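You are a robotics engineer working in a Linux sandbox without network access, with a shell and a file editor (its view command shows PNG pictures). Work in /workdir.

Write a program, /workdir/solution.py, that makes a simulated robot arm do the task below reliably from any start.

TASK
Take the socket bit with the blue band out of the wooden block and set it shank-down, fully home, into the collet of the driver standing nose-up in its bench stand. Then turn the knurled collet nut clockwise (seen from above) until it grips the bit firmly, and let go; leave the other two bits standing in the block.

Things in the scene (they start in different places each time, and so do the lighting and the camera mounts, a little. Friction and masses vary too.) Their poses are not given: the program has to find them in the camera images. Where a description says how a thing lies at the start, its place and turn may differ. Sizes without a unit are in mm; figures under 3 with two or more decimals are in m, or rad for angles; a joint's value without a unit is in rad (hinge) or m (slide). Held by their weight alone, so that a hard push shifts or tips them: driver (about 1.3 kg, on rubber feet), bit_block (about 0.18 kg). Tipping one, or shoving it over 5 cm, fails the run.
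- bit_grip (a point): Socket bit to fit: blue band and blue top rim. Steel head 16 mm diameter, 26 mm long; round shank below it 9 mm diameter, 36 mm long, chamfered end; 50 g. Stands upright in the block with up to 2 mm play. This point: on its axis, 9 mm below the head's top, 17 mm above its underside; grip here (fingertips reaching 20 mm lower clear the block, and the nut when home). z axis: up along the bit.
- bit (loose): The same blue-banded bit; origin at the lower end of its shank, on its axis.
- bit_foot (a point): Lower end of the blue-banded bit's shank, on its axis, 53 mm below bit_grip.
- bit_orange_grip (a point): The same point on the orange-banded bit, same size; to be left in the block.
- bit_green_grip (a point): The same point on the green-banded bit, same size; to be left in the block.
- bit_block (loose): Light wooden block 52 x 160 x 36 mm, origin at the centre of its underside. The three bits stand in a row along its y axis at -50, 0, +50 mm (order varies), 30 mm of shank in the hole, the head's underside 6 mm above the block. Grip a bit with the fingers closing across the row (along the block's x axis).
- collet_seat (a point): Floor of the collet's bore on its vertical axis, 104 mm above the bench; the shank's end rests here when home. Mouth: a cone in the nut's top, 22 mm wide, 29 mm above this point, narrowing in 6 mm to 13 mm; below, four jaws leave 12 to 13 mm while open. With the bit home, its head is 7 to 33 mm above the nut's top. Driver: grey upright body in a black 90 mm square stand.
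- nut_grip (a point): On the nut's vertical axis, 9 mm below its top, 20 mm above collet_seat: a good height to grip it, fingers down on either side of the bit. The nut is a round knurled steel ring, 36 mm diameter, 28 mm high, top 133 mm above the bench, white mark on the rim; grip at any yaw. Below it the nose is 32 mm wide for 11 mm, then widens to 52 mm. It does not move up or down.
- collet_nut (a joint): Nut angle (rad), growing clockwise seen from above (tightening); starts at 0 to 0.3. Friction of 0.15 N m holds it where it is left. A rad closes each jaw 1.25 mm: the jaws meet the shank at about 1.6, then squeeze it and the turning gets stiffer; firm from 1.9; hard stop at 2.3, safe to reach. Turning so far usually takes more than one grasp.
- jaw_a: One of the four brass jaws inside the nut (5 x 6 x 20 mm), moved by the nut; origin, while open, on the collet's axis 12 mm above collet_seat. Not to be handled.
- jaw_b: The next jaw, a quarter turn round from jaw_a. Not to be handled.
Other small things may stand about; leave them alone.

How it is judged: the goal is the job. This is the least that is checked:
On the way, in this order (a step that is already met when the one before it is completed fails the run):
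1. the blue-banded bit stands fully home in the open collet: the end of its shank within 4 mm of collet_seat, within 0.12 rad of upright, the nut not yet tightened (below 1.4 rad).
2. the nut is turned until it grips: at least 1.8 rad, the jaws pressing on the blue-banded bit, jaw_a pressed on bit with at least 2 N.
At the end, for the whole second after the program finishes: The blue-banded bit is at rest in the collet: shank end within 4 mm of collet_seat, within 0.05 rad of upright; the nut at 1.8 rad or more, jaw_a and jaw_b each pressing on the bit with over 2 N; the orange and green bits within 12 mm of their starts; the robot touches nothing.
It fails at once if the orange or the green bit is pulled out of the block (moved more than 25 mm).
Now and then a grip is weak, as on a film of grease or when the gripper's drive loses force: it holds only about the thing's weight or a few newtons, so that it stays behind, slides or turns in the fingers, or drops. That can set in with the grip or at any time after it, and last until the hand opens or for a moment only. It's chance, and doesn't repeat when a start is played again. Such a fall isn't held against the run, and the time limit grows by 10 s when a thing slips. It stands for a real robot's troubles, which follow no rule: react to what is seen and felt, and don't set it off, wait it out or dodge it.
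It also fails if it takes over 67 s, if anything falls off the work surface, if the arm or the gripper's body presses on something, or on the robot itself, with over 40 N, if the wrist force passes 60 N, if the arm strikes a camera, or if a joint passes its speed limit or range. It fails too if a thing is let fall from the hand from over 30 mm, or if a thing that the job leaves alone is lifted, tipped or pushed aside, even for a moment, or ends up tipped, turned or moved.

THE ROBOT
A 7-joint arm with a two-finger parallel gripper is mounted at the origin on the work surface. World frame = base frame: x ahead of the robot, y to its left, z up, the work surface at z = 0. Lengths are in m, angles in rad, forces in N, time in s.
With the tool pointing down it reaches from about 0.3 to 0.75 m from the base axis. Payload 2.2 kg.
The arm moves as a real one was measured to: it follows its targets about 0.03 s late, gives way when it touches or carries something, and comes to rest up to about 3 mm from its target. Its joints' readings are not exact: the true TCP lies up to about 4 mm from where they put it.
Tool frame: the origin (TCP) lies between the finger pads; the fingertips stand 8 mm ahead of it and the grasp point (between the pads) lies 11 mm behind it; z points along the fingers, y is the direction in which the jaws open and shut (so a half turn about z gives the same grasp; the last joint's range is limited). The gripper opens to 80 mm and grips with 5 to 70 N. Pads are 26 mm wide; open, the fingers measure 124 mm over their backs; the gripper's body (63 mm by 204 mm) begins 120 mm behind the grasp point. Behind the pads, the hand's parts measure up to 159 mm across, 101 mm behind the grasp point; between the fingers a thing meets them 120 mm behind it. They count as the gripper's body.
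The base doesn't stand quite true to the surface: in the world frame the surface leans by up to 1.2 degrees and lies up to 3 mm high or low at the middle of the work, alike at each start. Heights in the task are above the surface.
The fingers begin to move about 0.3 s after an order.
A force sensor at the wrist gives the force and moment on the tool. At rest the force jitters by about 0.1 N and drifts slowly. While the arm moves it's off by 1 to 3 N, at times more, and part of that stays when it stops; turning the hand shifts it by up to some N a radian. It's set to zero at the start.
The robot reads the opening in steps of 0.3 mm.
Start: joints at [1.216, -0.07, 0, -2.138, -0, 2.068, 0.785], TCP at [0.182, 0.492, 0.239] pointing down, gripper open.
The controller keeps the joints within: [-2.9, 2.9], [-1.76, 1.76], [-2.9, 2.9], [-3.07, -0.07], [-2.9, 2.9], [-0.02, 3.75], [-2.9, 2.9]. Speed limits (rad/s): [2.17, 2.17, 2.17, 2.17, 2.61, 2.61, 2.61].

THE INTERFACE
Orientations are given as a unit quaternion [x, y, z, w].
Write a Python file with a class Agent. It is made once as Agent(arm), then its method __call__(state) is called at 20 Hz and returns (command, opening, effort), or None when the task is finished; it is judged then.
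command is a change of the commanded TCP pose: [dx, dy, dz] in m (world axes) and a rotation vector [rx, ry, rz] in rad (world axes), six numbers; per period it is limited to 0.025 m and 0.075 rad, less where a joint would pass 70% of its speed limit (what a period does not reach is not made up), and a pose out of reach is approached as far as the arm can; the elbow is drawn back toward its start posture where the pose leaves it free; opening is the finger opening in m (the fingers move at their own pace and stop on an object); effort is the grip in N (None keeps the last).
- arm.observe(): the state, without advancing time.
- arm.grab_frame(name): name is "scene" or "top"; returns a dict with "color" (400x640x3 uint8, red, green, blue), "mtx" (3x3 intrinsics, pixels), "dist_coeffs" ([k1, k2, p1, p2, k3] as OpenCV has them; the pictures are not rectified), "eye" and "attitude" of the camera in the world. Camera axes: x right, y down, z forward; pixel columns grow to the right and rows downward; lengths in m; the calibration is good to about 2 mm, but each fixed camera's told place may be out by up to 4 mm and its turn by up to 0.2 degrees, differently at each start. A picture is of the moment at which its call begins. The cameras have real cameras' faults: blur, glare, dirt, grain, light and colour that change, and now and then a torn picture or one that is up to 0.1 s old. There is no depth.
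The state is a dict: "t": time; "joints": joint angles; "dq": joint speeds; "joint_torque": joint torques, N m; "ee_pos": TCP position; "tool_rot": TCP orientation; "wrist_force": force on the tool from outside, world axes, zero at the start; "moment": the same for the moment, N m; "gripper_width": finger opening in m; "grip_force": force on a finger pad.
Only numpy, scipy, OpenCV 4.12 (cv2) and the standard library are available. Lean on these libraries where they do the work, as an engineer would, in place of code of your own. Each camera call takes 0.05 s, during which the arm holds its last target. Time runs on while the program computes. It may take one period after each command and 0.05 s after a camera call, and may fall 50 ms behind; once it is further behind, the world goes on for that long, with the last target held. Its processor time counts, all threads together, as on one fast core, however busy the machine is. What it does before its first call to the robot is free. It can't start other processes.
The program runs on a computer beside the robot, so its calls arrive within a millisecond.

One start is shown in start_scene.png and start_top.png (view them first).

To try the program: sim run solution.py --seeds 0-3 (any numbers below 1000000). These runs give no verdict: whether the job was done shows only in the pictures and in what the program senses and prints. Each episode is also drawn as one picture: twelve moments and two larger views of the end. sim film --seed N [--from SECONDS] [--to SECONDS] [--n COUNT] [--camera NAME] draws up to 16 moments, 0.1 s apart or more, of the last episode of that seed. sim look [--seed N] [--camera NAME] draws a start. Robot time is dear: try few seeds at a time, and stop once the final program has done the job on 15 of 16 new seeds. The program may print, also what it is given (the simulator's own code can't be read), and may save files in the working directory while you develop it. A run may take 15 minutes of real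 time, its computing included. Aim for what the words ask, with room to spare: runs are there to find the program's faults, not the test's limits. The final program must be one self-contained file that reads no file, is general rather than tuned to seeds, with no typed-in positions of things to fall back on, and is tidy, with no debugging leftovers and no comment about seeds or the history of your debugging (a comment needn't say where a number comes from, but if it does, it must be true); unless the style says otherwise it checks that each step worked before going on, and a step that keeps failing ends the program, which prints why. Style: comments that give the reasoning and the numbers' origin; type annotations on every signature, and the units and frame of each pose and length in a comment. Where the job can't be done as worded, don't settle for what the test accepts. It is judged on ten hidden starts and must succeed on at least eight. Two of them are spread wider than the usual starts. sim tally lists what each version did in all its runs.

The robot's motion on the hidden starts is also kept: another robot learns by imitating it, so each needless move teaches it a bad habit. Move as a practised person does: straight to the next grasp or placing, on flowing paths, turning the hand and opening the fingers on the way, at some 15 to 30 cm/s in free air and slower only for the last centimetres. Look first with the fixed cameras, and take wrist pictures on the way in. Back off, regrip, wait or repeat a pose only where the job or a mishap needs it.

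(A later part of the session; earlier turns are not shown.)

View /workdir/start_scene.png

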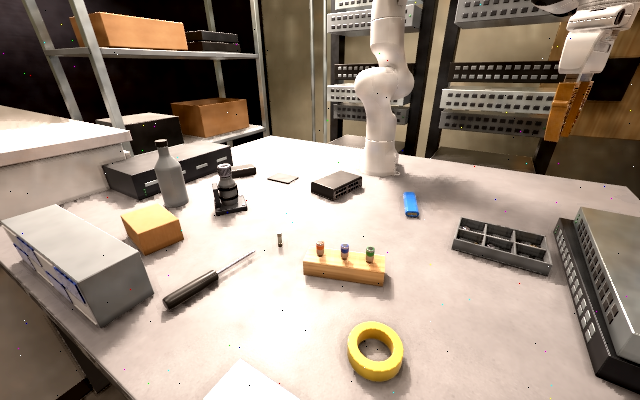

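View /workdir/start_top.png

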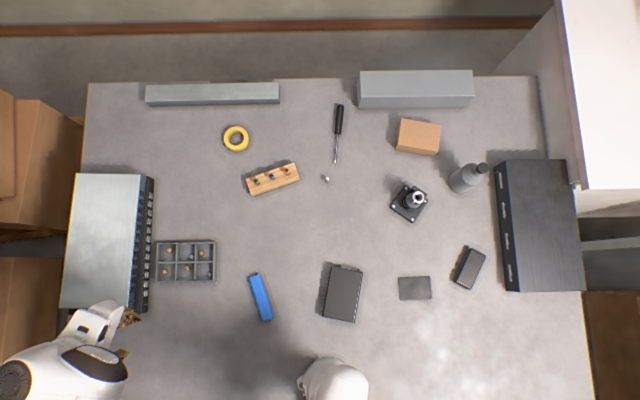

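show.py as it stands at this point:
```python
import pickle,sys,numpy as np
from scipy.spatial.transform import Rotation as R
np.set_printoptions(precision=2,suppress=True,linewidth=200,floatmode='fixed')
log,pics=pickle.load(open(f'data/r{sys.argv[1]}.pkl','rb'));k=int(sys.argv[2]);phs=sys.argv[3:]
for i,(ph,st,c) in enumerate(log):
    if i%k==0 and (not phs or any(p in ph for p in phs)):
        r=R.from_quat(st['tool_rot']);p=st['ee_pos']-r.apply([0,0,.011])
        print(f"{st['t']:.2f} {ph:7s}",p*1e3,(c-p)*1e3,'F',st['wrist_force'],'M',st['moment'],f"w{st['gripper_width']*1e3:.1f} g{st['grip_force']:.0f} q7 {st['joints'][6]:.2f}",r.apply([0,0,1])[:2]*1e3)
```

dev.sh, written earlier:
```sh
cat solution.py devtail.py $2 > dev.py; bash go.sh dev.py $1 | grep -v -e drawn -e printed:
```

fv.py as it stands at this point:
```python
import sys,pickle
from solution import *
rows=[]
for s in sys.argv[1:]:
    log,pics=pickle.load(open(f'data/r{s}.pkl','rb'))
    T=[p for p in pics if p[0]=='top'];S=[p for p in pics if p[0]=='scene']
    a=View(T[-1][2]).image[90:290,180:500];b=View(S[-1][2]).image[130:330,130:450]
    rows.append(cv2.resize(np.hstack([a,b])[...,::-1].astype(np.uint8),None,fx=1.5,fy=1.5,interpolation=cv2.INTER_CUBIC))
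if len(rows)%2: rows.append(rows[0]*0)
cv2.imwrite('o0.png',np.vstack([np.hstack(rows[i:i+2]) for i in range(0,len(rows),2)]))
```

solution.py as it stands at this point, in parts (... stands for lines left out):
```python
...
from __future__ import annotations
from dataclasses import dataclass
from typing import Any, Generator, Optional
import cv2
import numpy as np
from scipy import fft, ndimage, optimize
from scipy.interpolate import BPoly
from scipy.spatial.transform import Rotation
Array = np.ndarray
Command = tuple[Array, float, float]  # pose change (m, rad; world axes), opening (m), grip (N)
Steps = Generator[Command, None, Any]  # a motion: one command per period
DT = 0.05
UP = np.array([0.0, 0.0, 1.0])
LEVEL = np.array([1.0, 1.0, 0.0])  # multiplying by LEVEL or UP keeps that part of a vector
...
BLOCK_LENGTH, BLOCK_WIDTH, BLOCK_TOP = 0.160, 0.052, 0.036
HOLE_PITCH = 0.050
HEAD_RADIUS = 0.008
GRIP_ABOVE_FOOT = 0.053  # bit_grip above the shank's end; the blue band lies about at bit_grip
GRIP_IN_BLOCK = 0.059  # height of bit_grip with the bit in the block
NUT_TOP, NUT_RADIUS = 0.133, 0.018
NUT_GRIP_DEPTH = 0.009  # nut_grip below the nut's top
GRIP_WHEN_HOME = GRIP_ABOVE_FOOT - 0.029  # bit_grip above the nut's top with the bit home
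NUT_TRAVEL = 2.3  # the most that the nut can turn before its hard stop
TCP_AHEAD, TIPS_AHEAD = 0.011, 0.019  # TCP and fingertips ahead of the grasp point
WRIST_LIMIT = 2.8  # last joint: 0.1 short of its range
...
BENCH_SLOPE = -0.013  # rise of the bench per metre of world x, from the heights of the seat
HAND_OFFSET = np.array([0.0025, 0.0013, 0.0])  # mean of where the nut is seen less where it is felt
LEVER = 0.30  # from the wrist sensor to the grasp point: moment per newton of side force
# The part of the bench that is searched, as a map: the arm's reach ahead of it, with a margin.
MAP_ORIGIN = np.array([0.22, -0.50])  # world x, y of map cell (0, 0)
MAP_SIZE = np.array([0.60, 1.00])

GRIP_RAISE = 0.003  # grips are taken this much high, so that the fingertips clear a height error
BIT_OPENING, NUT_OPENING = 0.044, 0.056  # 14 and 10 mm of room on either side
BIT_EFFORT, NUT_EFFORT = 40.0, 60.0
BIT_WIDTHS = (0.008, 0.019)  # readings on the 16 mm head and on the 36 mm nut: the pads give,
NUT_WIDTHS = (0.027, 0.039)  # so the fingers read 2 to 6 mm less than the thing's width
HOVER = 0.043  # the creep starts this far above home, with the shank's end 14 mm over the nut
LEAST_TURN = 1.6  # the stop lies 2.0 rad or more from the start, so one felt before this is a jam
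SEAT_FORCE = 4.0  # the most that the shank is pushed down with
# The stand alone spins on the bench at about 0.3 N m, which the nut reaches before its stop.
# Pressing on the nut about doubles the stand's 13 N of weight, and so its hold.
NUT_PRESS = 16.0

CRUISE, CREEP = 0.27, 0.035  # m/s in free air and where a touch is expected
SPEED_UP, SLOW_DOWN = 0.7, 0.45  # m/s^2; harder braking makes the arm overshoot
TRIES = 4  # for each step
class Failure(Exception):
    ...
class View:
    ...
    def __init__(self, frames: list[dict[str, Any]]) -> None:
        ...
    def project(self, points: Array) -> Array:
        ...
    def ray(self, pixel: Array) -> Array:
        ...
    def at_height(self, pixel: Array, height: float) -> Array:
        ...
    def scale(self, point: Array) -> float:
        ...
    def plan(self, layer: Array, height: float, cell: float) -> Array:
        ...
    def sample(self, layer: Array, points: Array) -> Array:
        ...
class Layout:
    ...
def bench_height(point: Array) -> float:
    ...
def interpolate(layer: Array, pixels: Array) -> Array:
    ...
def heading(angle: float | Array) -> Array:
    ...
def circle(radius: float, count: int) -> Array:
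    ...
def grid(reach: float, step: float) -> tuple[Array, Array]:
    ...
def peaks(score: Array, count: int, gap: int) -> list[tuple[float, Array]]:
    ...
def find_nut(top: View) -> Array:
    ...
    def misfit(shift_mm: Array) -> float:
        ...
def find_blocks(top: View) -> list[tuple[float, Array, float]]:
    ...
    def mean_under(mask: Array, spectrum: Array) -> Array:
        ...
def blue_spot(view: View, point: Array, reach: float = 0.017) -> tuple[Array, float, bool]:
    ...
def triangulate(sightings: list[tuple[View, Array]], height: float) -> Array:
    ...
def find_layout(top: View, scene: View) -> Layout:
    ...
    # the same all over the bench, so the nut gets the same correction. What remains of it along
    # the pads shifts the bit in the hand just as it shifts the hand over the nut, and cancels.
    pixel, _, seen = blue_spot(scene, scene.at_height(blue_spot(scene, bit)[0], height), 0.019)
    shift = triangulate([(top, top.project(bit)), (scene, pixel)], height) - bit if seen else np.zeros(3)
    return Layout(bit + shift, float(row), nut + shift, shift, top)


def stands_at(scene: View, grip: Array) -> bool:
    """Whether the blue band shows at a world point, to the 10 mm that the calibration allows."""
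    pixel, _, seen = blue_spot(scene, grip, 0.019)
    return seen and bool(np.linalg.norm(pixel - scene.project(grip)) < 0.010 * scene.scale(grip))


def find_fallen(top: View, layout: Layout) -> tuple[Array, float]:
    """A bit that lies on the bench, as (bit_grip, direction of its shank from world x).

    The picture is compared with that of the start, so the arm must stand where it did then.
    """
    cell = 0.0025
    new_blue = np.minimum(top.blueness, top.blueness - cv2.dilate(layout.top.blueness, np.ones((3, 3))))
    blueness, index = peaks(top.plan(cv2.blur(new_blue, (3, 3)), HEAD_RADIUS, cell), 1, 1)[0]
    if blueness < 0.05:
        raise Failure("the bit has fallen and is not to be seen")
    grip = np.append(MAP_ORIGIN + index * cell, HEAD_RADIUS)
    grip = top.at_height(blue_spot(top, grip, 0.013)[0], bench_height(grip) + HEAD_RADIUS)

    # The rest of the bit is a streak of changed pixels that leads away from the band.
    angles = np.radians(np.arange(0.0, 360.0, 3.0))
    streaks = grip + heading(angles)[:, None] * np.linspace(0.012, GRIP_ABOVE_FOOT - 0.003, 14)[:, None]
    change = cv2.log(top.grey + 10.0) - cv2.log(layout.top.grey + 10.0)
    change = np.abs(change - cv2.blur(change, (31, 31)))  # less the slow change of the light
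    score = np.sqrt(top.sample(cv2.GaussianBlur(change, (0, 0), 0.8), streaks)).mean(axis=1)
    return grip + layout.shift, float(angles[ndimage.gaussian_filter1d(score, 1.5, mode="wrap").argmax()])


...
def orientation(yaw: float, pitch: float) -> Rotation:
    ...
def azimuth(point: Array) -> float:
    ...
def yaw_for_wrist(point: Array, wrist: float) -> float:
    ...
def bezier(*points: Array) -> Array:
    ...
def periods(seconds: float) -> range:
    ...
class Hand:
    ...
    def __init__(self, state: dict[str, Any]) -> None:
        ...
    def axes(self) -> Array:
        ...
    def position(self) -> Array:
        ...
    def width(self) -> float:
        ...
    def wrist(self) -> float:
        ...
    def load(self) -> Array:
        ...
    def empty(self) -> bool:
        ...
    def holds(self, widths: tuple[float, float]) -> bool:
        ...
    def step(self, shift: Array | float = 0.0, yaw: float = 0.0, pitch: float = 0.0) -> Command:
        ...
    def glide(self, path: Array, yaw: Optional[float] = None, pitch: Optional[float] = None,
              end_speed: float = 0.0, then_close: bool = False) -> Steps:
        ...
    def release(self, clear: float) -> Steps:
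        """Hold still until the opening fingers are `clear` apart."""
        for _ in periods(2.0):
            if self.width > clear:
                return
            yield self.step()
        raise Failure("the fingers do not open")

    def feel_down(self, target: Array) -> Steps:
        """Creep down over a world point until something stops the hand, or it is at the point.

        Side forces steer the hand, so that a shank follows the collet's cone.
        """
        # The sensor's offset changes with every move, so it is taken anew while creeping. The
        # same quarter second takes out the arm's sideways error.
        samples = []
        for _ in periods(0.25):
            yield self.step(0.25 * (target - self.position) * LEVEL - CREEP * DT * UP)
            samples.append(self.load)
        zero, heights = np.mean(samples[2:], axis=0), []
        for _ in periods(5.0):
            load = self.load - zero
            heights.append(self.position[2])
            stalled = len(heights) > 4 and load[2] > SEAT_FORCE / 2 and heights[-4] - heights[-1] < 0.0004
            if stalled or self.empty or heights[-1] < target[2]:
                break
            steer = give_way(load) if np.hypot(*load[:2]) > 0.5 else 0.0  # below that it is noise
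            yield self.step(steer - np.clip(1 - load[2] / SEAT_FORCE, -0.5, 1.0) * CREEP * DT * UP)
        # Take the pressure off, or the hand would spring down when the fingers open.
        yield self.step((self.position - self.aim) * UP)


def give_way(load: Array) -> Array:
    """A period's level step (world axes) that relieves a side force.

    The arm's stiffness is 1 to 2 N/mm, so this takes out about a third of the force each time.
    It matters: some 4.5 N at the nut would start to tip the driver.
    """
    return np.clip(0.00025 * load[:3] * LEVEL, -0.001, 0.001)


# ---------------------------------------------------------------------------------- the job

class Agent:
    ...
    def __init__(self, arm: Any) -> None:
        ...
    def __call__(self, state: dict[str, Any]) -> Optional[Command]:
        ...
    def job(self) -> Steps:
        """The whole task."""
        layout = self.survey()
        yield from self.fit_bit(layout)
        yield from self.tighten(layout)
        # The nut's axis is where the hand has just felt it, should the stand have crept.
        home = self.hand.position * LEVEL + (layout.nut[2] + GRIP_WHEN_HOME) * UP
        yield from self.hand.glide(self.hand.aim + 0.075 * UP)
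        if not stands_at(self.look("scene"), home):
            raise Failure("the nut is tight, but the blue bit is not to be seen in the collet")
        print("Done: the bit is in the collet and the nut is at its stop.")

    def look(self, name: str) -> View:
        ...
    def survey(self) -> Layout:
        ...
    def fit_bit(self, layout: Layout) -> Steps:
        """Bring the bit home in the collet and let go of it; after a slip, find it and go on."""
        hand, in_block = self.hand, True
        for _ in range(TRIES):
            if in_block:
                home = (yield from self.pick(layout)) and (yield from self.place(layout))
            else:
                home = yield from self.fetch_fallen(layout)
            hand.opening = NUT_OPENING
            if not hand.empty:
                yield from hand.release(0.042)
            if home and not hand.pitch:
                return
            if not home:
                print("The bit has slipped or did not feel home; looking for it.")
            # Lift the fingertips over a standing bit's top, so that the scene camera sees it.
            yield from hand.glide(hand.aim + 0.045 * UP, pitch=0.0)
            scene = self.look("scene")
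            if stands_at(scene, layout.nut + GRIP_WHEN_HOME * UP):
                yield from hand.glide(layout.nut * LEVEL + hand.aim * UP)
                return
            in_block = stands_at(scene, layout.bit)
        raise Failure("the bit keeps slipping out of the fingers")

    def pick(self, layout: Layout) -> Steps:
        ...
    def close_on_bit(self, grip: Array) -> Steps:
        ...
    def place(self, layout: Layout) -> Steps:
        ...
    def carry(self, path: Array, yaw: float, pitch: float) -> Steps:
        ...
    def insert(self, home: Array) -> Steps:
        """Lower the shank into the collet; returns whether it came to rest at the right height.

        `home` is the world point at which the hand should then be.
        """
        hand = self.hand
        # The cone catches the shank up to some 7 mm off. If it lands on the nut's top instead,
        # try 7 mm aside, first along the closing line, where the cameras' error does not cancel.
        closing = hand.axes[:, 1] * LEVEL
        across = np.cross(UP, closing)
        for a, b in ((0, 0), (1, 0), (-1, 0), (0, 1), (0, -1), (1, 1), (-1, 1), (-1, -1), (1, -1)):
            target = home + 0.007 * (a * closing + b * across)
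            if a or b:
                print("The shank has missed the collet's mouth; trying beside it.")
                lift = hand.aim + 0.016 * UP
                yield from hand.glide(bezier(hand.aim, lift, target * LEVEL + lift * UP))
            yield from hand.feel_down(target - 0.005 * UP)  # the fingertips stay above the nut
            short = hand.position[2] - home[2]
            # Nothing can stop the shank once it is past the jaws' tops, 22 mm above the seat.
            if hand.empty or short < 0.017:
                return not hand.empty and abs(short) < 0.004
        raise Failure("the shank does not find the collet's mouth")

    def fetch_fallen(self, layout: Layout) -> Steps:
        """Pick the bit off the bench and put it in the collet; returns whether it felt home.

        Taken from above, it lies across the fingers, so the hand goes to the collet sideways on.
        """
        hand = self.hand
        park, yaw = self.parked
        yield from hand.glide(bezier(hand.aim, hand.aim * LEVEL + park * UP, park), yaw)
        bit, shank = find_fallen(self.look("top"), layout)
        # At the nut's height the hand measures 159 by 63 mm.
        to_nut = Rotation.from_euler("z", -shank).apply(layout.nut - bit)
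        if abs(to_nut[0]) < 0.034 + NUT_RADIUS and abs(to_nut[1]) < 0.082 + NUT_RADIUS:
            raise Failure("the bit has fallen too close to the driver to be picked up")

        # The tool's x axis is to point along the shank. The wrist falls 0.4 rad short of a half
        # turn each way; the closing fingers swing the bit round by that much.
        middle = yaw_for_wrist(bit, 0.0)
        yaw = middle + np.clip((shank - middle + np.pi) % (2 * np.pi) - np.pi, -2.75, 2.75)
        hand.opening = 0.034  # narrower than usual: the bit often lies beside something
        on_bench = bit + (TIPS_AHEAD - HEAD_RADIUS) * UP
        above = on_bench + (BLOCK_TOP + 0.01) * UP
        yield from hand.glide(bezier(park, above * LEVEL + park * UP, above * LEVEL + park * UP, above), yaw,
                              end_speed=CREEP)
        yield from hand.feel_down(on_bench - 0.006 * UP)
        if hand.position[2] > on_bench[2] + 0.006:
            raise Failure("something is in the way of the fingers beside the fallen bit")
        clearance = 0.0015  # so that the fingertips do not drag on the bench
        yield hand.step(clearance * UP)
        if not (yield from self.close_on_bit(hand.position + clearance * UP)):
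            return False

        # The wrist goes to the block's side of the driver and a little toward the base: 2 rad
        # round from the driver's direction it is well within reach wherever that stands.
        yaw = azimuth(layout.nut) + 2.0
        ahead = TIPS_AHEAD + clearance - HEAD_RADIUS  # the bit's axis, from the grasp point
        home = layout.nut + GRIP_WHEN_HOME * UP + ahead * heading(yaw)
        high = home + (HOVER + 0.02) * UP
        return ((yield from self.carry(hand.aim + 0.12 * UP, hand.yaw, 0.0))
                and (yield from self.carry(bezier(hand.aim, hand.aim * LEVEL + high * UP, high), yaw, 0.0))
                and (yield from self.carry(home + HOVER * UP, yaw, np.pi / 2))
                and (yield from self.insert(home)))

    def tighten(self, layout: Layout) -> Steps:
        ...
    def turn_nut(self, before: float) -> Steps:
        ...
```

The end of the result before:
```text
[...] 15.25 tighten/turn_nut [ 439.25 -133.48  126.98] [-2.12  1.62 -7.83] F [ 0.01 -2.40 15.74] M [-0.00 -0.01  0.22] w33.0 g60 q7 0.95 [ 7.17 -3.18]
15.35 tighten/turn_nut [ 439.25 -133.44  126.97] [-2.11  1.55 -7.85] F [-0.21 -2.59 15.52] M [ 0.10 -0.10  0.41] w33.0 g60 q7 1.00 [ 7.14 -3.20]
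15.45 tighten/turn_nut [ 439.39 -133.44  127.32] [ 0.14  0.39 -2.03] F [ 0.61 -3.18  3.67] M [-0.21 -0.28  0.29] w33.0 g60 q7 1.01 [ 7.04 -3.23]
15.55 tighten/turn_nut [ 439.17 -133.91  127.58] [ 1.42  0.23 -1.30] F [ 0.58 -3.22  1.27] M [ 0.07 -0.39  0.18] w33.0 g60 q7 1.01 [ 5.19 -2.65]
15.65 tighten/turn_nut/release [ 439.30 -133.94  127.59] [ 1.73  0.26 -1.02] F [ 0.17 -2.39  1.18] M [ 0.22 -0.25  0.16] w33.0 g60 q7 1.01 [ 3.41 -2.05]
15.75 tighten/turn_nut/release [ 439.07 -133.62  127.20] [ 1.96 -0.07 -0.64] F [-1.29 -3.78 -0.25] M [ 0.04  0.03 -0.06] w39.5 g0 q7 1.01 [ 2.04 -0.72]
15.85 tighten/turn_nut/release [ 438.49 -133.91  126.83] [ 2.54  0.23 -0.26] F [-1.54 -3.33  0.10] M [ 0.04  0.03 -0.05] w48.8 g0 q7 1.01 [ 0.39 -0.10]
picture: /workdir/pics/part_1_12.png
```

```bash
cd /workdir; python3 - <<'E'
import cv2
im=cv2.imread('pics/part_1_12.png');print(im.shape)
import numpy as np
t=[cv2.resize(im[r*225+50:r*225+140,c*300+100:c*300+190],None,fx=4,fy=4,interpolation=cv2.INTER_CUBIC) for r in range(3) for c in range(4)]
cv2.imwrite('o0.png',np.vstack([np.hstack(t[i:i+4]) for i in (0,4,8)]))
E
```

View /workdir/o0.png

```text
(675, 1200, 3)
```

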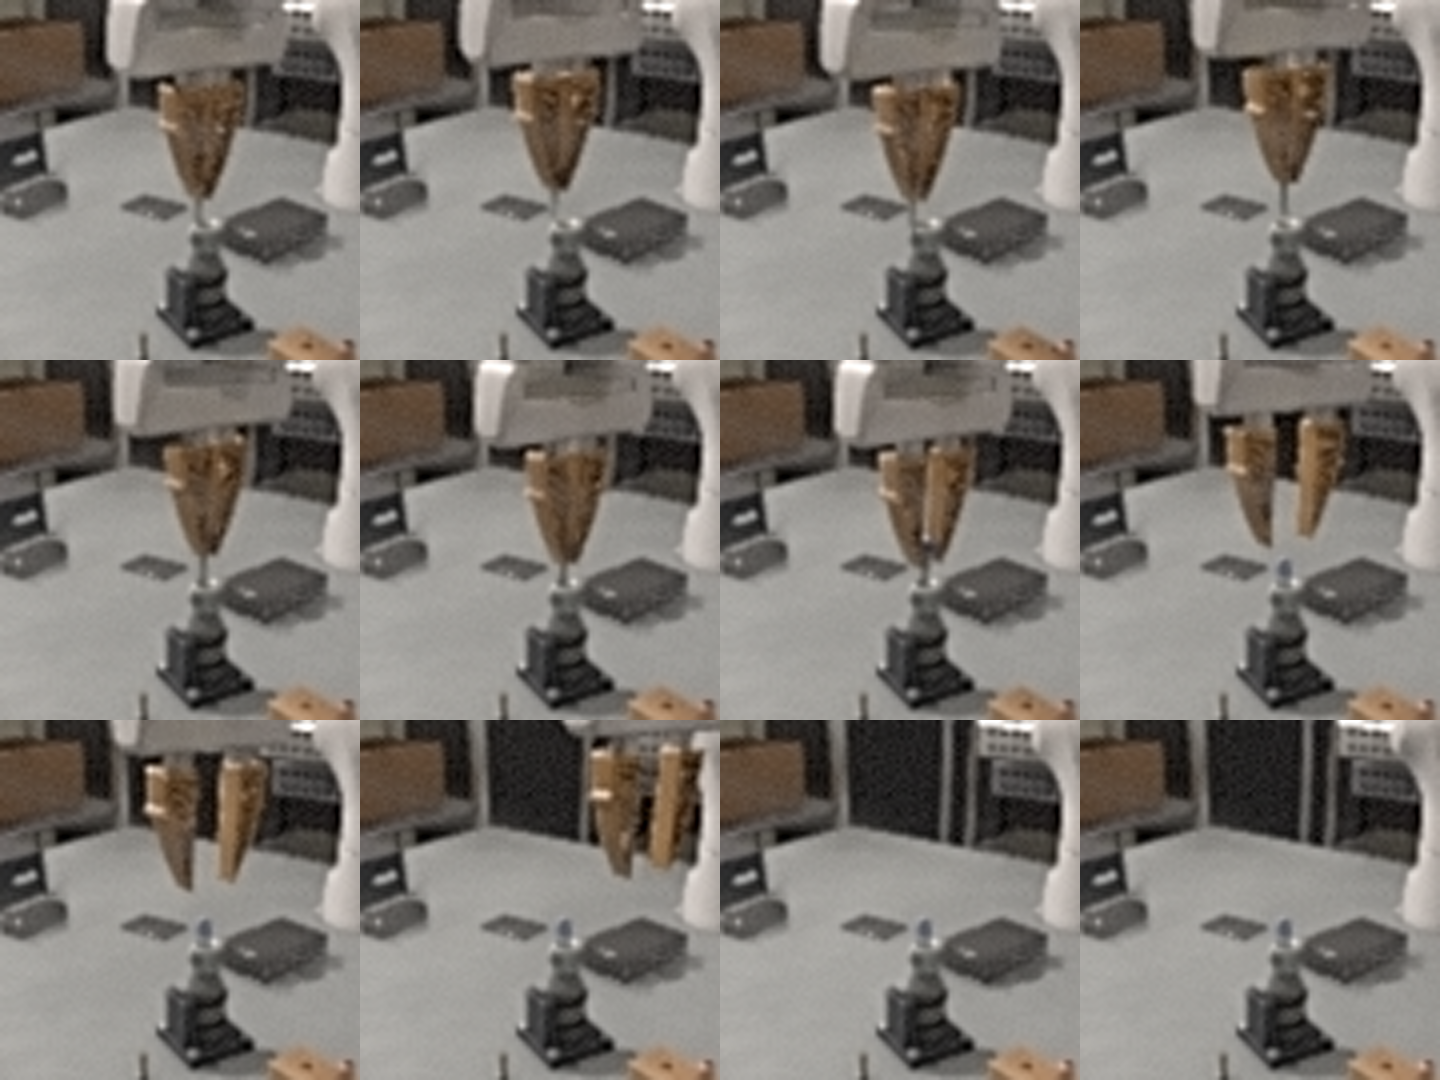

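```bash
cd /workdir; python3 - <<'E'
s=open('solution.py').read()
def rep(a,b):
    global s
    assert s.count(a)==1,a
    s=s.replace(a,b)
def cut(a,b,new=''):
    global s
    i=s.index(a);j=s.index(b,i) if b else len(s);s=s[:i]+new+s[j:]
rep("BIT_WIDTHS = (0.008,","BIT_WIDTHS = (0.006,")
rep("read 2 to 6 mm less","read 2 to 7 mm less")
rep('''    def feel_down(self, target: Array) -> Steps:
        """Creep down over a world point until something stops the hand, or it is at the point.

        Side forces steer the hand, so that a shank follows the collet's cone.
''','''    def feel_down(self, target: Array) -> Steps:
        """Creep down onto a world point, and up to 5 mm past it, until something stops the hand.

        Side forces steer the hand, so that a shank follows the collet's cone.
''')
cut("            stalled = len(heights) > 4","                break\n            steer",'''            # A halt short of the target may be the cone, where the steering needs time to work.
            patience = 3 if heights[-1] < target[2] + HEIGHT_TOLERANCE else 12  # periods
            halted = len(heights) > patience and heights[-1 - patience] - heights[-1] < 0.0004
            if (halted and load[2] > SEAT_FORCE / 2) or self.empty or heights[-1] < target[2] - 0.005:
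''')
rep('''        yield self.step((self.position - self.aim) * UP)
''','''        yield self.step((self.position - self.aim) * UP)

    def feels_wall(self) -> Steps:
        """Ease up 2 mm and move up to 7 mm along the closing line; returns whether it is blocked."""
        yield from self.glide(self.aim + 0.002 * UP)
        for _ in periods(0.15):
            yield self.step()
        start, zero, closing, blocked = self.aim, self.load, self.axes[:, 1] * LEVEL, False
        while not blocked and np.linalg.norm(self.aim - start) < 0.007:
            yield self.step(0.0005 * closing)
            blocked = (zero - self.load)[:3] @ closing > 1.5
        yield from self.glide(start)
        return bool(blocked)
''')
cut("            yield from hand.feel_down(target - 0.005 * UP)","        raise Failure(\"the shank does not",'''            yield from hand.feel_down(target)
            short = hand.position[2] - home[2]
            if hand.empty or abs(short) < HEIGHT_TOLERANCE:
                return not hand.empty
            # The nut's top is 29 mm short. In between, the bit has slid in the fingers and may be
            # anywhere; but if the bore's wall is round the shank, it drops home when let go.
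            if short < 0.025 and (yield from hand.feels_wall()):
                return False
''')
rep('''        yield from hand.feel_down(on_bench - 0.006 * UP)
        if hand.position[2] > on_bench[2] + 0.006:''','''        yield from hand.feel_down(on_bench)
        if hand.position[2] > on_bench[2] + 0.006:''')
rep('''        clearance = 0.0015  # so that the fingertips do not drag on the bench
        yield hand.step(clearance * UP)
        if not (yield from self.close_on_bit(hand.position + clearance * UP)):''','''        yield hand.step(TIP_CLEARANCE * UP)
        if not (yield from self.close_on_bit(hand.position + TIP_CLEARANCE * UP)):''')
rep("        ahead = TIPS_AHEAD + clearance - HEAD_RADIUS  # the bit's axis, from the grasp point\n","")
rep("+ ahead * heading(yaw)","+ FALLEN_AHEAD * heading(yaw)")
rep("HOVER = 0.043","""TIP_CLEARANCE = 0.0015  # over the bench, so that the fingertips do not drag on it
FALLEN_AHEAD = TIPS_AHEAD + TIP_CLEARANCE - HEAD_RADIUS  # a fallen bit's axis, from the grasp point
HEIGHT_TOLERANCE = 0.004  # the seat is felt within about 2 mm of where it is expected
HOVER = 0.043""")
cut("        # The nut's axis is where the hand has just felt","        print(\"Done",'''        yield from self.hand.glide(self.hand.aim + 0.075 * UP)  # fingertips 15 mm over the bit
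        if not stands_at(self.look("scene"), layout.nut + GRIP_WHEN_HOME * UP):
            raise Failure("the nut is tight, but the blue bit is not to be seen in the collet")
''')
rep('''            # Lift the fingertips over a standing bit's top, so that the scene camera sees it.
''','''            # If the bit is in the collet, its axis is best known from where the hand let go of it.
            axis = layout.nut if hand.empty else hand.aim + FALLEN_AHEAD * hand.axes[:, 2]
            # Lift the fingertips over a standing bit's top, so that the scene camera sees it.
''')
rep("hand.glide(layout.nut * LEVEL + hand.aim * UP)","hand.glide(axis * LEVEL + hand.aim * UP)")
open('solution.py','w').write(s)
E
cat > f_miss.py <<'E'

_B=Agent
class Agent(_B):
    def place(s,L):
        global HAND_OFFSET
        a=np.random.default_rng().choice([1.57,-1.57,0.6]);print('miss dir',a);o=.0095*heading(L.row+a)
        HAND_OFFSET=HAND_OFFSET+o;s.hand.aim=s.hand.aim+o
        return (yield from super().place(L))
E
cat > f_slid.py <<'E'

_B=Agent
class Agent(_B):
    def pick(s,L):
        import dataclasses
        global HAND_OFFSET
        d=np.random.default_rng().choice([0.010,0.013]);m=np.random.default_rng().integers(2);print('grip high',d,m)
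        r=yield from super().pick(dataclasses.replace(L,bit=L.bit+d*UP))
        o=.01*m*heading(L.row+1.57);HAND_OFFSET=HAND_OFFSET+o;s.hand.aim=s.hand.aim+o
        return r
E
bash dev.sh 12-14 f_miss.py; bash dev.sh 21-23 f_slid.py
```

```text
seed 12: ran (16.3 s)
  peaks (forces smoothed over 0.04 s; joint_speed as a share of its limit): {'wrist_N': 17.16, 'joint_speed': 0.43}
    miss dir 1.57
    The shank has missed the collet's mouth; trying beside it.
    The shank has missed the collet's mouth; trying beside it.
    Done: the bit is in the collet and the nut is at its stop.
seed 13: ran (16.86 s, 0.06 s of it while the program computed)
  peaks (forces smoothed over 0.04 s; joint_speed as a share of its limit): {'wrist_N': 16.76, 'joint_speed': 0.42}
    miss dir 0.6
    The shank has missed the collet's mouth; trying beside it.
    The shank has missed the collet's mouth; trying beside it.
    Done: the bit is in the collet and the nut is at its stop.
seed 14: ran (19.6 s)
  peaks (forces smoothed over 0.04 s; joint_speed as a share of its limit): {'wrist_N': 4.07, 'joint_speed': 0.51}
    miss dir 0.6
    The shank has missed the collet's mouth; trying beside it.
    The shank has missed the collet's mouth; trying beside it.
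    The shank has missed the collet's mouth; trying beside it.
    The bit has slipped or did not feel home; looking for it.
    Stopped: the bit has fallen too close to the driver to be picked up.
3 run
seed 21: ran (19.55 s)
  peaks (forces smoothed over 0.04 s; joint_speed as a share of its limit): {'wrist_N': 17.14, 'joint_speed': 0.43}
    grip high 0.01 1
    The shank has missed the collet's mouth; trying beside it.
    The shank has missed the collet's mouth; trying beside it.
    The bit has slipped or did not feel home; looking for it.
    Done: the bit is in the collet and the nut is at its stop.
seed 22: ran (17.27 s, 0.12 s of it while the program computed)
  peaks (forces smoothed over 0.04 s; joint_speed as a share of its limit): {'wrist_N': 16.62, 'joint_speed': 0.43}
    grip high 0.01 0
    The bit has slipped or did not feel home; looking for it.
    Done: the bit is in the collet and the nut is at its stop.
seed 23: ran (19.71 s, 0.06 s of it while the program computed)
  peaks (forces smoothed over 0.04 s; joint_speed as a share of its limit): {'wrist_N': 16.43, 'joint_speed': 0.42}
    grip high 0.013 1
    The shank has missed the collet's mouth; trying beside it.
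    The shank has missed the collet's mouth; trying beside it.
    The bit has slipped or did not feel home; looking for it.
    Done: the bit is in the collet and the nut is at its stop.
3 run
```

```bash
cd /workdir; python3 show.py 14 1 insert | cut -c1-200| sed 's/fit_bit.place.insert.//' | awk '{print}' | sed -n '1~2p' | tail -75; python3 fv.py 14
```

View /workdir/o0.png

```text
5.95 fit_bit/place/place/insert/feel_down [ 668.55 -210.22  199.42] [-7.60  3.14  0.02] F [ 0.27  0.21 -0.59] M [ 0.02 -0.09  0.03] w12.6 g40 q7 -1.84 [0.68 0.86]
6.05 fit_bit/place/place/insert/feel_down [ 668.38 -209.67  197.54] [-7.89  2.05 -1.60] F [0.83 0.03 0.21] M [ 0.05 -0.09  0.00] w12.6 g40 q7 -1.84 [0.26 0.53]
6.15 fit_bit/place/place/insert/feel_down [ 667.27 -210.97  193.96] [-6.98  2.83 -1.52] F [ 0.34  0.10 -0.80] M [-0.02 -0.07  0.03] w12.6 g40 q7 -1.84 [-0.07  0.82]
6.25 fit_bit/place/place/insert/feel_down [ 666.89 -211.73  190.17] [-6.60  3.59 -1.23] F [ 0.61  0.14 -0.63] M [-0.05 -0.06 -0.00] w12.6 g40 q7 -1.84 [0.48 1.29]
6.35 fit_bit/place/place/insert/feel_down [ 667.23 -211.10  186.72] [-6.94  2.96 -1.28] F [-0.10  0.29 -0.22] M [-0.01 -0.10  0.00] w12.6 g40 q7 -1.84 [0.49 1.17]
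6.45 fit_bit/place/place/insert/feel_down [ 668.07 -211.23  186.14] [-7.98  3.14 -2.11] F [0.25 0.43 3.92] M [0.00 0.05 0.00] w12.6 g40 q7 -1.84 [ 2.86 -0.73]
6.55 fit_bit/place/place/insert/feel_down [ 668.03 -211.31  186.18] [-7.94  3.22 -2.11] F [0.31 0.32 3.86] M [ 0.06 -0.01  0.01] w12.6 g40 q7 -1.83 [3.07 0.06]
6.65 fit_bit/place/place/insert/feel_down [ 668.00 -211.30  186.20] [-7.91  3.22 -2.06] F [0.32 0.33 3.73] M [ 0.05 -0.02  0.00] w12.6 g40 q7 -1.83 [3.06 0.39]
6.75 fit_bit/place/place/insert/feel_down [ 667.99 -211.25  186.19] [-7.89  3.16 -1.97] F [0.19 0.45 3.60] M [ 0.02 -0.02  0.00] w12.6 g40 q7 -1.83 [2.84 0.12]
6.85 fit_bit/place/place/insert/feel_down [ 667.99 -211.24  186.19] [-7.90  3.15 -2.03] F [0.31 0.29 3.64] M [ 0.03 -0.04  0.01] w12.6 g40 q7 -1.83 [2.81 0.10]
6.95 fit_bit/place/place/insert/feel_down [ 667.99 -211.26  186.18] [-7.89  3.17 -2.04] F [0.11 0.45 3.58] M [ 0.05 -0.03  0.00] w12.6 g40 q7 -1.83 [2.84 0.25]
7.05 fit_bit/place/place/insert/feel_down [ 668.04 -211.27  186.38] [-7.94  3.18 -0.21] F [0.11 0.28 1.49] M [ 0.05 -0.01  0.01] w12.6 g40 q7 -1.83 [3.09 0.14]
7.15 fit_bit/place/place/insert/glide [ 668.27 -211.41  187.58] [-7.96  3.50  3.83] F [ 0.61 -0.07 -1.56] M [-0.03 -0.05  0.02] w12.6 g40 q7 -1.82 [ 4.10 -0.60]
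7.25 fit_bit/place/place/insert/glide [ 669.46 -210.89  194.35] [-7.49  4.42  4.50] F [ 0.72 -0.45 -1.45] M [-0.04 -0.06  0.01] w12.6 g40 q7 -1.82 [ 5.59 -1.08]
7.35 fit_bit/place/place/insert/glide [ 671.46 -208.15  203.11] [-7.01  3.80 -1.41] F [0.54 0.15 1.42] M [-0.01 -0.12 -0.01] w12.6 g40 q7 -1.82 [5.93 0.21]
7.45 fit_bit/place/place/insert/glide [ 672.75 -205.19  204.40] [-6.47  2.41 -2.23] F [0.15 0.40 0.30] M [ 0.05 -0.09  0.01] w12.6 g40 q7 -1.81 [3.91 0.69]
7.55 fit_bit/place/place/insert/feel_down [ 673.06 -204.62  201.19] [-6.64  1.48 -0.77] F [ 0.34  0.57 -0.41] M [ 0.07 -0.08  0.00] w12.6 g40 q7 -1.81 [0.14 0.40]
7.65 fit_bit/place/place/insert/feel_down [ 673.31 -206.58  198.06] [-6.90  2.69 -1.13] F [ 0.17  0.25 -0.60] M [-0.03 -0.11 -0.01] w12.6 g40 q7 -1.81 [0.17 0.40]
7.75 fit_bit/place/place/insert/feel_down [ 673.26 -207.62  194.82] [-6.98  3.98 -1.40] F [ 0.46 -0.14 -0.50] M [-0.07 -0.08  0.01] w12.6 g40 q7 -1.81 [0.35 1.00]
7.85 fit_bit/place/place/insert/feel_down [ 673.18 -206.54  191.27] [-6.90  2.90 -1.28] F [ 0.32  0.23 -0.20] M [ 0.02 -0.09  0.02] w12.6 g40 q7 -1.81 [0.10 1.13]
7.95 fit_bit/place/place/insert/feel_down [ 673.32 -206.06  187.98] [-7.05  2.43 -1.10] F [ 0.67  0.42 -0.59] M [ 0.01 -0.09  0.01] w12.6 g40 q7 -1.80 [0.32 0.67]
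8.05 fit_bit/place/place/insert/feel_down [ 673.91 -206.72  186.34] [-7.71  3.20 -1.62] F [1.05 0.23 2.02] M [-0.01 -0.12 -0.01] w12.6 g40 q7 -1.80 [2.65 0.02]
8.15 fit_bit/place/place/insert/feel_down [ 673.95 -206.78  186.24] [-7.76  3.26 -2.31] F [0.62 0.24 3.47] M [-0.00 -0.08  0.02] w12.6 g40 q7 -1.80 [3.03 0.44]
8.25 fit_bit/place/place/insert/feel_down [ 673.97 -206.76  186.20] [-7.78  3.24 -2.13] F [0.50 0.22 3.81] M [-0.02 -0.03 -0.00] w12.6 g40 q7 -1.80 [ 2.88 -0.07]
8.35 fit_bit/place/place/insert/feel_down [ 673.99 -206.76  186.23] [-7.79  3.24 -1.77] F [0.31 0.38 3.60] M [ 0.00 -0.02  0.01] w12.6 g40 q7 -1.80 [ 2.92 -0.20]
8.45 fit_bit/place/place/insert/feel_down [ 673.99 -206.78  186.24] [-7.79  3.26 -1.65] F [0.32 0.25 3.48] M [-0.02 -0.04  0.01] w12.6 g40 q7 -1.80 [2.98 0.00]
8.55 fit_bit/place/place/insert/feel_down [ 673.99 -206.77  186.25] [-7.79  3.25 -1.63] F [0.51 0.34 3.26] M [-0.00 -0.03  0.02] w12.6 g40 q7 -1.80 [2.96 0.01]
8.65 fit_bit/place/place/insert/feel_down [ 674.04 -206.79  186.41] [-7.84  3.26 -0.18] F [0.22 0.28 1.41] M [-0.01  0.01  0.02] w12.6 g40 q7 -1.80 [ 3.17 -0.15]
8.75 fit_bit/place/place/insert/glide [ 674.23 -206.93  187.41] [-8.37  3.15  4.05] F [ 0.75  0.29 -1.52] M [ 0.02 -0.09  0.01] w12.6 g40 q7 -1.80 [ 4.03 -0.50]
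8.85 fit_bit/place/place/insert/glide [ 673.18 -208.47  194.56] [-10.66   2.11   5.00] F [ 1.33  0.21 -1.33] M [ 0.05 -0.19  0.00] w12.6 g40 q7 -1.80 [ 4.69 -1.82]
8.95 fit_bit/place/place/insert/glide [ 668.55 -211.94  204.07] [-9.82  2.66 -2.23] F [0.62 0.42 1.27] M [ 0.03 -0.08  0.01] w12.6 g40 q7 -1.80 [ 3.91 -1.32]
9.05 fit_bit/place/place/insert/glide [ 663.69 -214.86  204.89] [-7.32  3.76 -2.67] F [-0.61  0.02  0.08] M [-0.06  0.02  0.03] w12.6 g40 q7 -1.81 [0.58 1.02]
9.15 fit_bit/place/place/insert/feel_down [ 662.29 -215.44  201.19] [-6.66  3.79 -0.71] F [ 0.39 -0.23 -1.02] M [-0.06 -0.04  0.02] w12.6 g40 q7 -1.81 [-0.70  1.26]
9.25 fit_bit/place/place/insert/feel_down [ 662.69 -214.33  198.44] [-7.10  2.53 -1.46] F [ 0.56  0.41 -0.19] M [ 0.03 -0.08  0.01] w12.6 g40 q7 -1.81 [0.77 0.84]
9.35 fit_bit/place/place/insert/feel_down [ 662.43 -214.52  195.12] [-7.00  2.09 -1.64] F [ 0.31  0.60 -0.58] M [ 0.03 -0.07  0.01] w12.6 g40 q7 -1.81 [0.06 0.68]
9.45 fit_bit/place/place/insert/feel_down [ 662.26 -215.66  191.24] [-6.83  3.24 -1.25] F [ 0.55 -0.20 -0.52] M [-0.03 -0.06  0.00] w12.6 g40 q7 -1.81 [0.12 0.75]
9.55 fit_bit/place/place/insert/feel_down [ 662.34 -215.64  187.60] [-6.91  3.21 -1.11] F [ 0.49  0.13 -0.36] M [-0.03 -0.07 -0.00] w12.6 g40 q7 -1.81 [0.24 0.91]
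9.65 fit_bit/place/place/insert/feel_down [ 662.85 -215.57  185.81] [-7.55  3.07 -1.29] F [0.25 0.24 3.38] M [ 0.01  0.02 -0.00] w12.6 g40 q7 -1.81 [ 1.73 -0.49]
9.75 fit_bit/place/place/insert/feel_down [ 662.99 -215.61  185.99] [-7.70  3.11 -1.85] F [0.08 0.22 3.41] M [ 0.02  0.00 -0.01] w12.6 g40 q7 -1.81 [ 2.51 -0.03]
9.85 fit_bit/place/place/insert/feel_down [ 662.97 -215.65  185.97] [-7.68  3.15 -2.08] F [0.16 0.37 3.36] M [ 0.04 -0.02  0.00] w12.6 g40 q7 -1.81 [2.64 0.45]
9.95 fit_bit/place/place/insert/feel_down [ 662.98 -215.63  185.96] [-7.68  3.13 -2.32] F [-0.03  0.18  3.48] M [0.02 0.01 0.00] w12.6 g40 q7 -1.81 [2.56 0.30]
10.05 fit_bit/place/place/insert/feel_down [ 662.97 -215.62  185.95] [-7.68  3.12 -2.44] F [0.04 0.27 3.56] M [0.03 0.00 0.01] w12.6 g40 q7 -1.81 [2.50 0.20]
10.15 fit_bit/place/place/insert/feel_down [ 662.97 -215.63  185.94] [-7.67  3.13 -2.48] F [0.03 0.23 3.71] M [ 0.02 -0.02 -0.00] w12.6 g40 q7 -1.81 [2.51 0.29]
10.25 fit_bit/place/place/insert/feel_down [ 663.03 -215.65  186.10] [-7.74  3.15 -0.17] F [-0.09  0.34  2.14] M [ 0.04  0.03 -0.01] w12.6 g40 q7 -1.81 [2.78 0.21]
10.35 fit_bit/place/place/insert/glide [ 663.47 -215.75  187.51] [-8.13  3.59  3.66] F [ 0.34 -0.13 -1.66] M [-0.02 -0.08 -0.01] w12.6 g40 q7 -1.81 [ 4.35 -0.43]
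10.45 fit_bit/place/place/insert/glide [ 664.05 -214.41  194.27] [-8.34  5.44  4.74] F [ 0.16 -0.44 -1.60] M [-0.09 -0.09  0.00] w12.6 g40 q7 -1.81 [ 5.38 -0.27]
10.55 fit_bit/place/place/insert/glide [ 664.16 -209.57  203.06] [-7.97  4.64 -1.55] F [0.65 0.31 1.51] M [-0.00 -0.08 -0.00] w12.6 g40 q7 -1.80 [5.57 1.96]
10.65 fit_bit/place/place/insert/glide [ 664.25 -205.24  204.18] [-7.74  2.97 -2.26] F [0.73 0.67 0.19] M [ 0.05 -0.10  0.00] w12.6 g40 q7 -1.79 [3.19 1.84]
10.75 fit_bit/place/place/insert/feel_down [ 663.41 -203.80  201.36] [-6.98  1.63 -1.18] F [ 0.56  0.66 -0.79] M [ 0.05 -0.06 -0.00] w12.6 g40 q7 -1.79 [-0.57  1.81]
10.85 fit_bit/place/place/insert/feel_down [ 663.40 -205.26  198.45] [-7.07  2.32 -1.77] F [ 0.87  0.34 -0.30] M [-0.02 -0.08 -0.00] w12.6 g40 q7 -1.79 [0.67 1.14]
10.95 fit_bit/place/place/insert/feel_down [ 663.07 -206.31  194.51] [-6.79  3.36 -1.33] F [ 0.60  0.19 -0.18] M [-0.05 -0.05  0.02] w12.6 g40 q7 -1.79 [0.11 1.12]
11.05 fit_bit/place/place/insert/feel_down [ 663.23 -205.96  190.73] [-6.95  3.01 -1.05] F [ 0.71  0.55 -0.20] M [-0.01 -0.08 -0.00] w12.6 g40 q7 -1.79 [0.18 1.12]
11.15 fit_bit/place/place/insert/feel_down [ 663.27 -205.73  187.48] [-6.99  2.79 -1.30] F [ 0.27  0.03 -0.14] M [ 0.01 -0.10  0.01] w12.6 g40 q7 -1.79 [0.31 1.00]
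11.25 fit_bit/place/place/insert/feel_down [ 663.18 -205.78  184.14] [-6.90  2.83 -1.46] F [ 0.59 -0.08 -0.31] M [-0.01 -0.08  0.00] w12.6 g40 q7 -1.79 [0.16 0.83]
11.35 fit_bit/place/place/insert/feel_down [ 662.91 -205.96  180.63] [-6.63  3.01 -1.34] F [-0.49 -0.27  1.40] M [-0.12  0.41  0.01] w12.6 g40 q7 -1.79 [-0.68  0.33]
11.45 fit_bit/place/place/insert/feel_down [ 662.52 -206.41  179.12] [-6.93  3.43 -1.10] F [-1.19  0.30  2.89] M [ 0.08  0.52 -0.03] w12.6 g40 q7 -1.79 [-0.84 -0.28]
11.55 fit_bit/place/place/insert/feel_down [ 662.25 -206.20  179.18] [-7.55  3.41 -1.97] F [-0.63  0.09  3.19] M [ 0.01  0.29 -0.00] w12.6 g40 q7 -1.79 [-0.81  0.16]
11.65 fit_bit/place/place/insert/feel_down [ 662.02 -206.14  179.04] [-7.88  3.40 -2.17] F [-0.20  0.22  3.68] M [0.01 0.21 0.01] w12.6 g40 q7 -1.79 [ 0.65 -0.19]
11.75 fit_bit/place/place/insert/feel_down [ 661.74 -206.08  178.95] [-7.99  3.39 -2.32] F [ 0.04 -0.01  3.73] M [-0.02  0.09  0.00] w12.6 g40 q7 -1.79 [ 1.54 -0.21]
11.85 fit_bit/place/place/insert/feel_down [ 661.63 -206.07  178.88] [-8.14  3.43 -2.29] F [0.23 0.03 3.62] M [-0.02  0.05  0.01] w12.6 g40 q7 -1.79 [ 1.96 -0.29]
11.95 fit_bit/place/place/insert/feel_down [ 661.58 -206.07  178.80] [-8.09  3.42 -2.38] F [0.03 0.05 4.04] M [-0.02  0.08  0.01] w12.6 g40 q7 -1.79 [ 2.08 -0.34]
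12.05 fit_bit/place/place/insert/feel_down [ 661.57 -206.07  178.79] [-8.08  3.43 -2.35] F [0.02 0.18 3.77] M [-0.03  0.07  0.02] w12.6 g40 q7 -1.79 [ 2.09 -0.32]
12.15 fit_bit/place/place/insert/feels_wall/glide [ 661.71 -206.11  179.46] [-8.22  3.46  0.58] F [0.10 0.12 0.14] M [0.00 0.03 0.00] w12.6 g40 q7 -1.79 [ 3.03 -0.53]
12.25 fit_bit/place/place/insert/feels_wall [ 661.63 -206.03  180.17] [-8.14  3.39  0.62] F [ 0.24  0.18 -0.61] M [-0.02 -0.02  0.01] w12.6 g40 q7 -1.79 [ 3.25 -0.46]
12.35 fit_bit/place/place/insert/feels_wall [ 661.60 -205.99  180.30] [-8.11  3.35  0.49] F [ 0.41 -0.00 -0.67] M [-0.01 -0.04  0.02] w12.6 g40 q7 -1.79 [ 3.25 -0.38]
12.45 fit_bit/place/place/insert/feels_wall [ 661.68 -205.71  180.29] [-7.42  3.71  0.50] F [ 0.20 -0.26 -0.53] M [-0.09  0.03  0.02] w12.6 g40 q7 -1.79 [ 3.25 -0.30]
12.55 fit_bit/place/place/insert/feels_wall [ 661.75 -205.24  180.28] [-6.73  3.88  0.50] F [ 0.26 -0.44 -0.97] M [-0.23  0.13  0.01] w12.6 g40 q7 -1.79 [ 2.84 -0.66]
12.65 fit_bit/place/place/insert/feels_wall [ 661.90 -204.83  180.57] [-6.11  4.11  0.22] F [-0.41 -0.80  0.06] M [-0.27  0.26 -0.00] w12.6 g40 q7 -1.79 [ 2.54 -0.96]
12.75 fit_bit/place/place/insert/feels_wall [ 662.44 -204.33  181.29] [-5.88  4.26 -0.50] F [-0.43 -0.65  0.45] M [-0.33  0.33 -0.00] w12.6 g40 q7 -1.79 [ 2.59 -1.01]
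12.85 fit_bit/place/place/insert/feels_wall/glide [ 662.28 -204.72  181.33] [-8.07  2.68 -0.55] F [0.34 0.39 0.53] M [-0.06  0.07  0.01] w12.6 g40 q7 -1.79 [ 2.02 -1.16]
```

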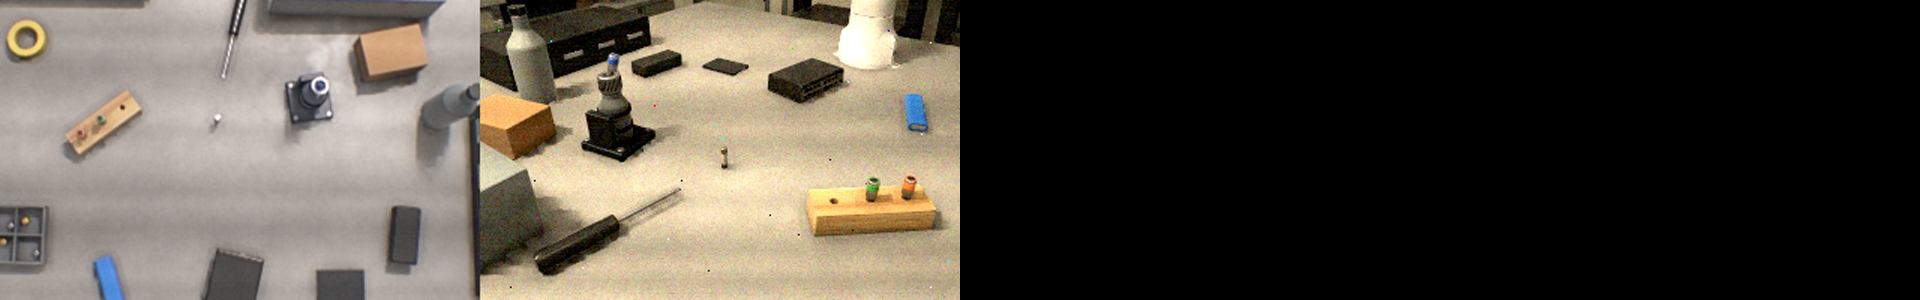

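```bash
cd /workdir; cp data/r14.pkl data/lean14.pkl; python3 - <<'E'
s=open('solution.py').read()
def rep(a,b):
    global s
    assert s.count(a)==1,a
    s=s.replace(a,b)
def cut(a,b,new=''):
    global s
    i=s.index(a);j=s.index(b,i) if b else len(s);s=s[:i]+new+s[j:]
cut("def stands_at","def find_fallen",'''def stands_at(scene: View, grip: Array) -> bool:
    """Whether the blue band shows at a world point.

    The cameras disagree by up to 8 mm, and a loose bit may lean 7 mm more to either side.
    """
    pixel, _, seen = blue_spot(scene, scene.at_height(blue_spot(scene, grip)[0], grip[2]), 0.019)
    aside, higher = np.abs(pixel - scene.project(grip)) / scene.scale(grip)
    return seen and bool(aside < 0.016 and higher < 0.010)


''')
rep("zero, heights = np.mean(samples[2:], axis=0), []","zero, heights, steered = np.mean(samples[2:], axis=0), [], np.zeros(3)")
rep('''            patience = 3 if heights[-1] < target[2] + HEIGHT_TOLERANCE else 12  # periods
''','''            early = heights[-1] > target[2] + HEIGHT_TOLERANCE
            patience = 12 if early else 3  # periods
''')
rep('''  # below that it is noise
''','''  # below that it is noise
            steered = steered + steer
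            # The cone leaves the shank at the bore's edge, where the jaws' tops make a ledge
            # that gives no side force: while held up, keep on the way that the cone pointed.
            if early and load[2] > SEAT_FORCE / 3 and np.linalg.norm(steered) > 0.0005:
                steer = steer + 0.0003 * steered / np.linalg.norm(steered)
''')
open('solution.py','w').write(s)
E
python3 - <<'E'
import sys;sys.path.insert(0,'/workdir')
from solution import *
import pickle
log,pics=pickle.load(open('/workdir/data/lean14.pkl','rb'))
L=find_layout(View(pics[0][2]),View(pics[1][2]));sc=View(pics[2][2]);g=L.nut+GRIP_WHEN_HOME*UP
print(stands_at(sc,g),blue_spot(sc,g,.019),(blue_spot(sc,g,.019)[0]-sc.project(g))/sc.scale(g),stands_at(sc,L.bit))
E
sed -i 's/a=np.random.default_rng().choice(\[1.57,-1.57,0.6\])/a=np.random.default_rng().uniform(0,6.28)/; s/o=.0095/o=.0055/' f_miss.py; bash dev.sh 24-29 f_miss.py
cat > ins.py <<'E'
import pickle,sys,numpy as np
for s in sys.argv[1:]:
    log,pics=pickle.load(open(f'data/r{s}.pkl','rb'))
    T=[st for ph,st,c in log if 'insert' in ph]
    if T: print(s,'insert time %.2f'%(T[-1]['t']-T[0]['t']),'moved',np.round((T[-1]['ee_pos']-T[5]['ee_pos'])*1e3,1),'maxM',np.round(max(np.linalg.norm((t['moment']-T[4]['moment'])[:2]) for t in T),2),'min grip',min(st['grip_force'] for ph,st,c in log if 'carry' in ph or 'insert' in ph))
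E
python3 ins.py 24 25 26 27 28 29
```

```text
True (array([218.08346026, 170.28445142]), 0.7648277282714844, True) [0.01041056 0.00196451] False
seed 24: ran (13.65 s)
  peaks (forces smoothed over 0.04 s; joint_speed as a share of its limit): {'wrist_N': 16.98, 'joint_speed': 0.42}
    miss dir 1.5333947958264635
    Done: the bit is in the collet and the nut is at its stop.
seed 25: ran (14.5 s, 0.1 s of it while the program computed)
  peaks (forces smoothed over 0.04 s; joint_speed as a share of its limit): {'wrist_N': 17.18, 'joint_speed': 0.43}
    miss dir 2.1151092015831097
    Done: the bit is in the collet and the nut is at its stop.
seed 26: ran (14.3 s, 0.05 s of it while the program computed)
  peaks (forces smoothed over 0.04 s; joint_speed as a share of its limit): {'wrist_N': 17.24, 'joint_speed': 0.42}
    miss dir 3.6940296972438573
    Done: the bit is in the collet and the nut is at its stop.
seed 27: ran (13.5 s, 0.1 s of it while the program computed)
  peaks (forces smoothed over 0.04 s; joint_speed as a share of its limit): {'wrist_N': 17.62, 'joint_speed': 0.42}
    miss dir 4.851023338438371
    Done: the bit is in the collet and the nut is at its stop.
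seed 28: ran (13.75 s)
  peaks (forces smoothed over 0.04 s; joint_speed as a share of its limit): {'wrist_N': 17.11, 'joint_speed': 0.58}
    miss dir 3.7282971695717957
    Done: the bit is in the collet and the nut is at its stop.
seed 29: ran (14.2 s)
  peaks (forces smoothed over 0.04 s; joint_speed as a share of its limit): {'wrist_N': 16.92, 'joint_speed': 0.43}
    miss dir 3.8358423641743458
    Done: the bit is in the collet and the nut is at its stop.
6 run
24 insert time 1.45 moved [  0.9   2.1 -34.7] maxM 0.47 min grip 39.84501242637634
25 insert time 1.50 moved [ -1.8  -0.4 -34.5] maxM 0.79 min grip 39.991369396448135
26 insert time 1.55 moved [  3.5  -5.3 -34.5] maxM 0.6 min grip 39.88872393965721
27 insert time 1.50 moved [  1.4   0.5 -35.5] maxM 0.56 min grip 39.98022526502609
28 insert time 1.45 moved [  1.3   0.2 -35.1] maxM 0.19 min grip 39.95387300848961
29 insert time 1.50 moved [  1.2  -0.1 -35.5] maxM 0.3 min grip 39.94380310177803
```

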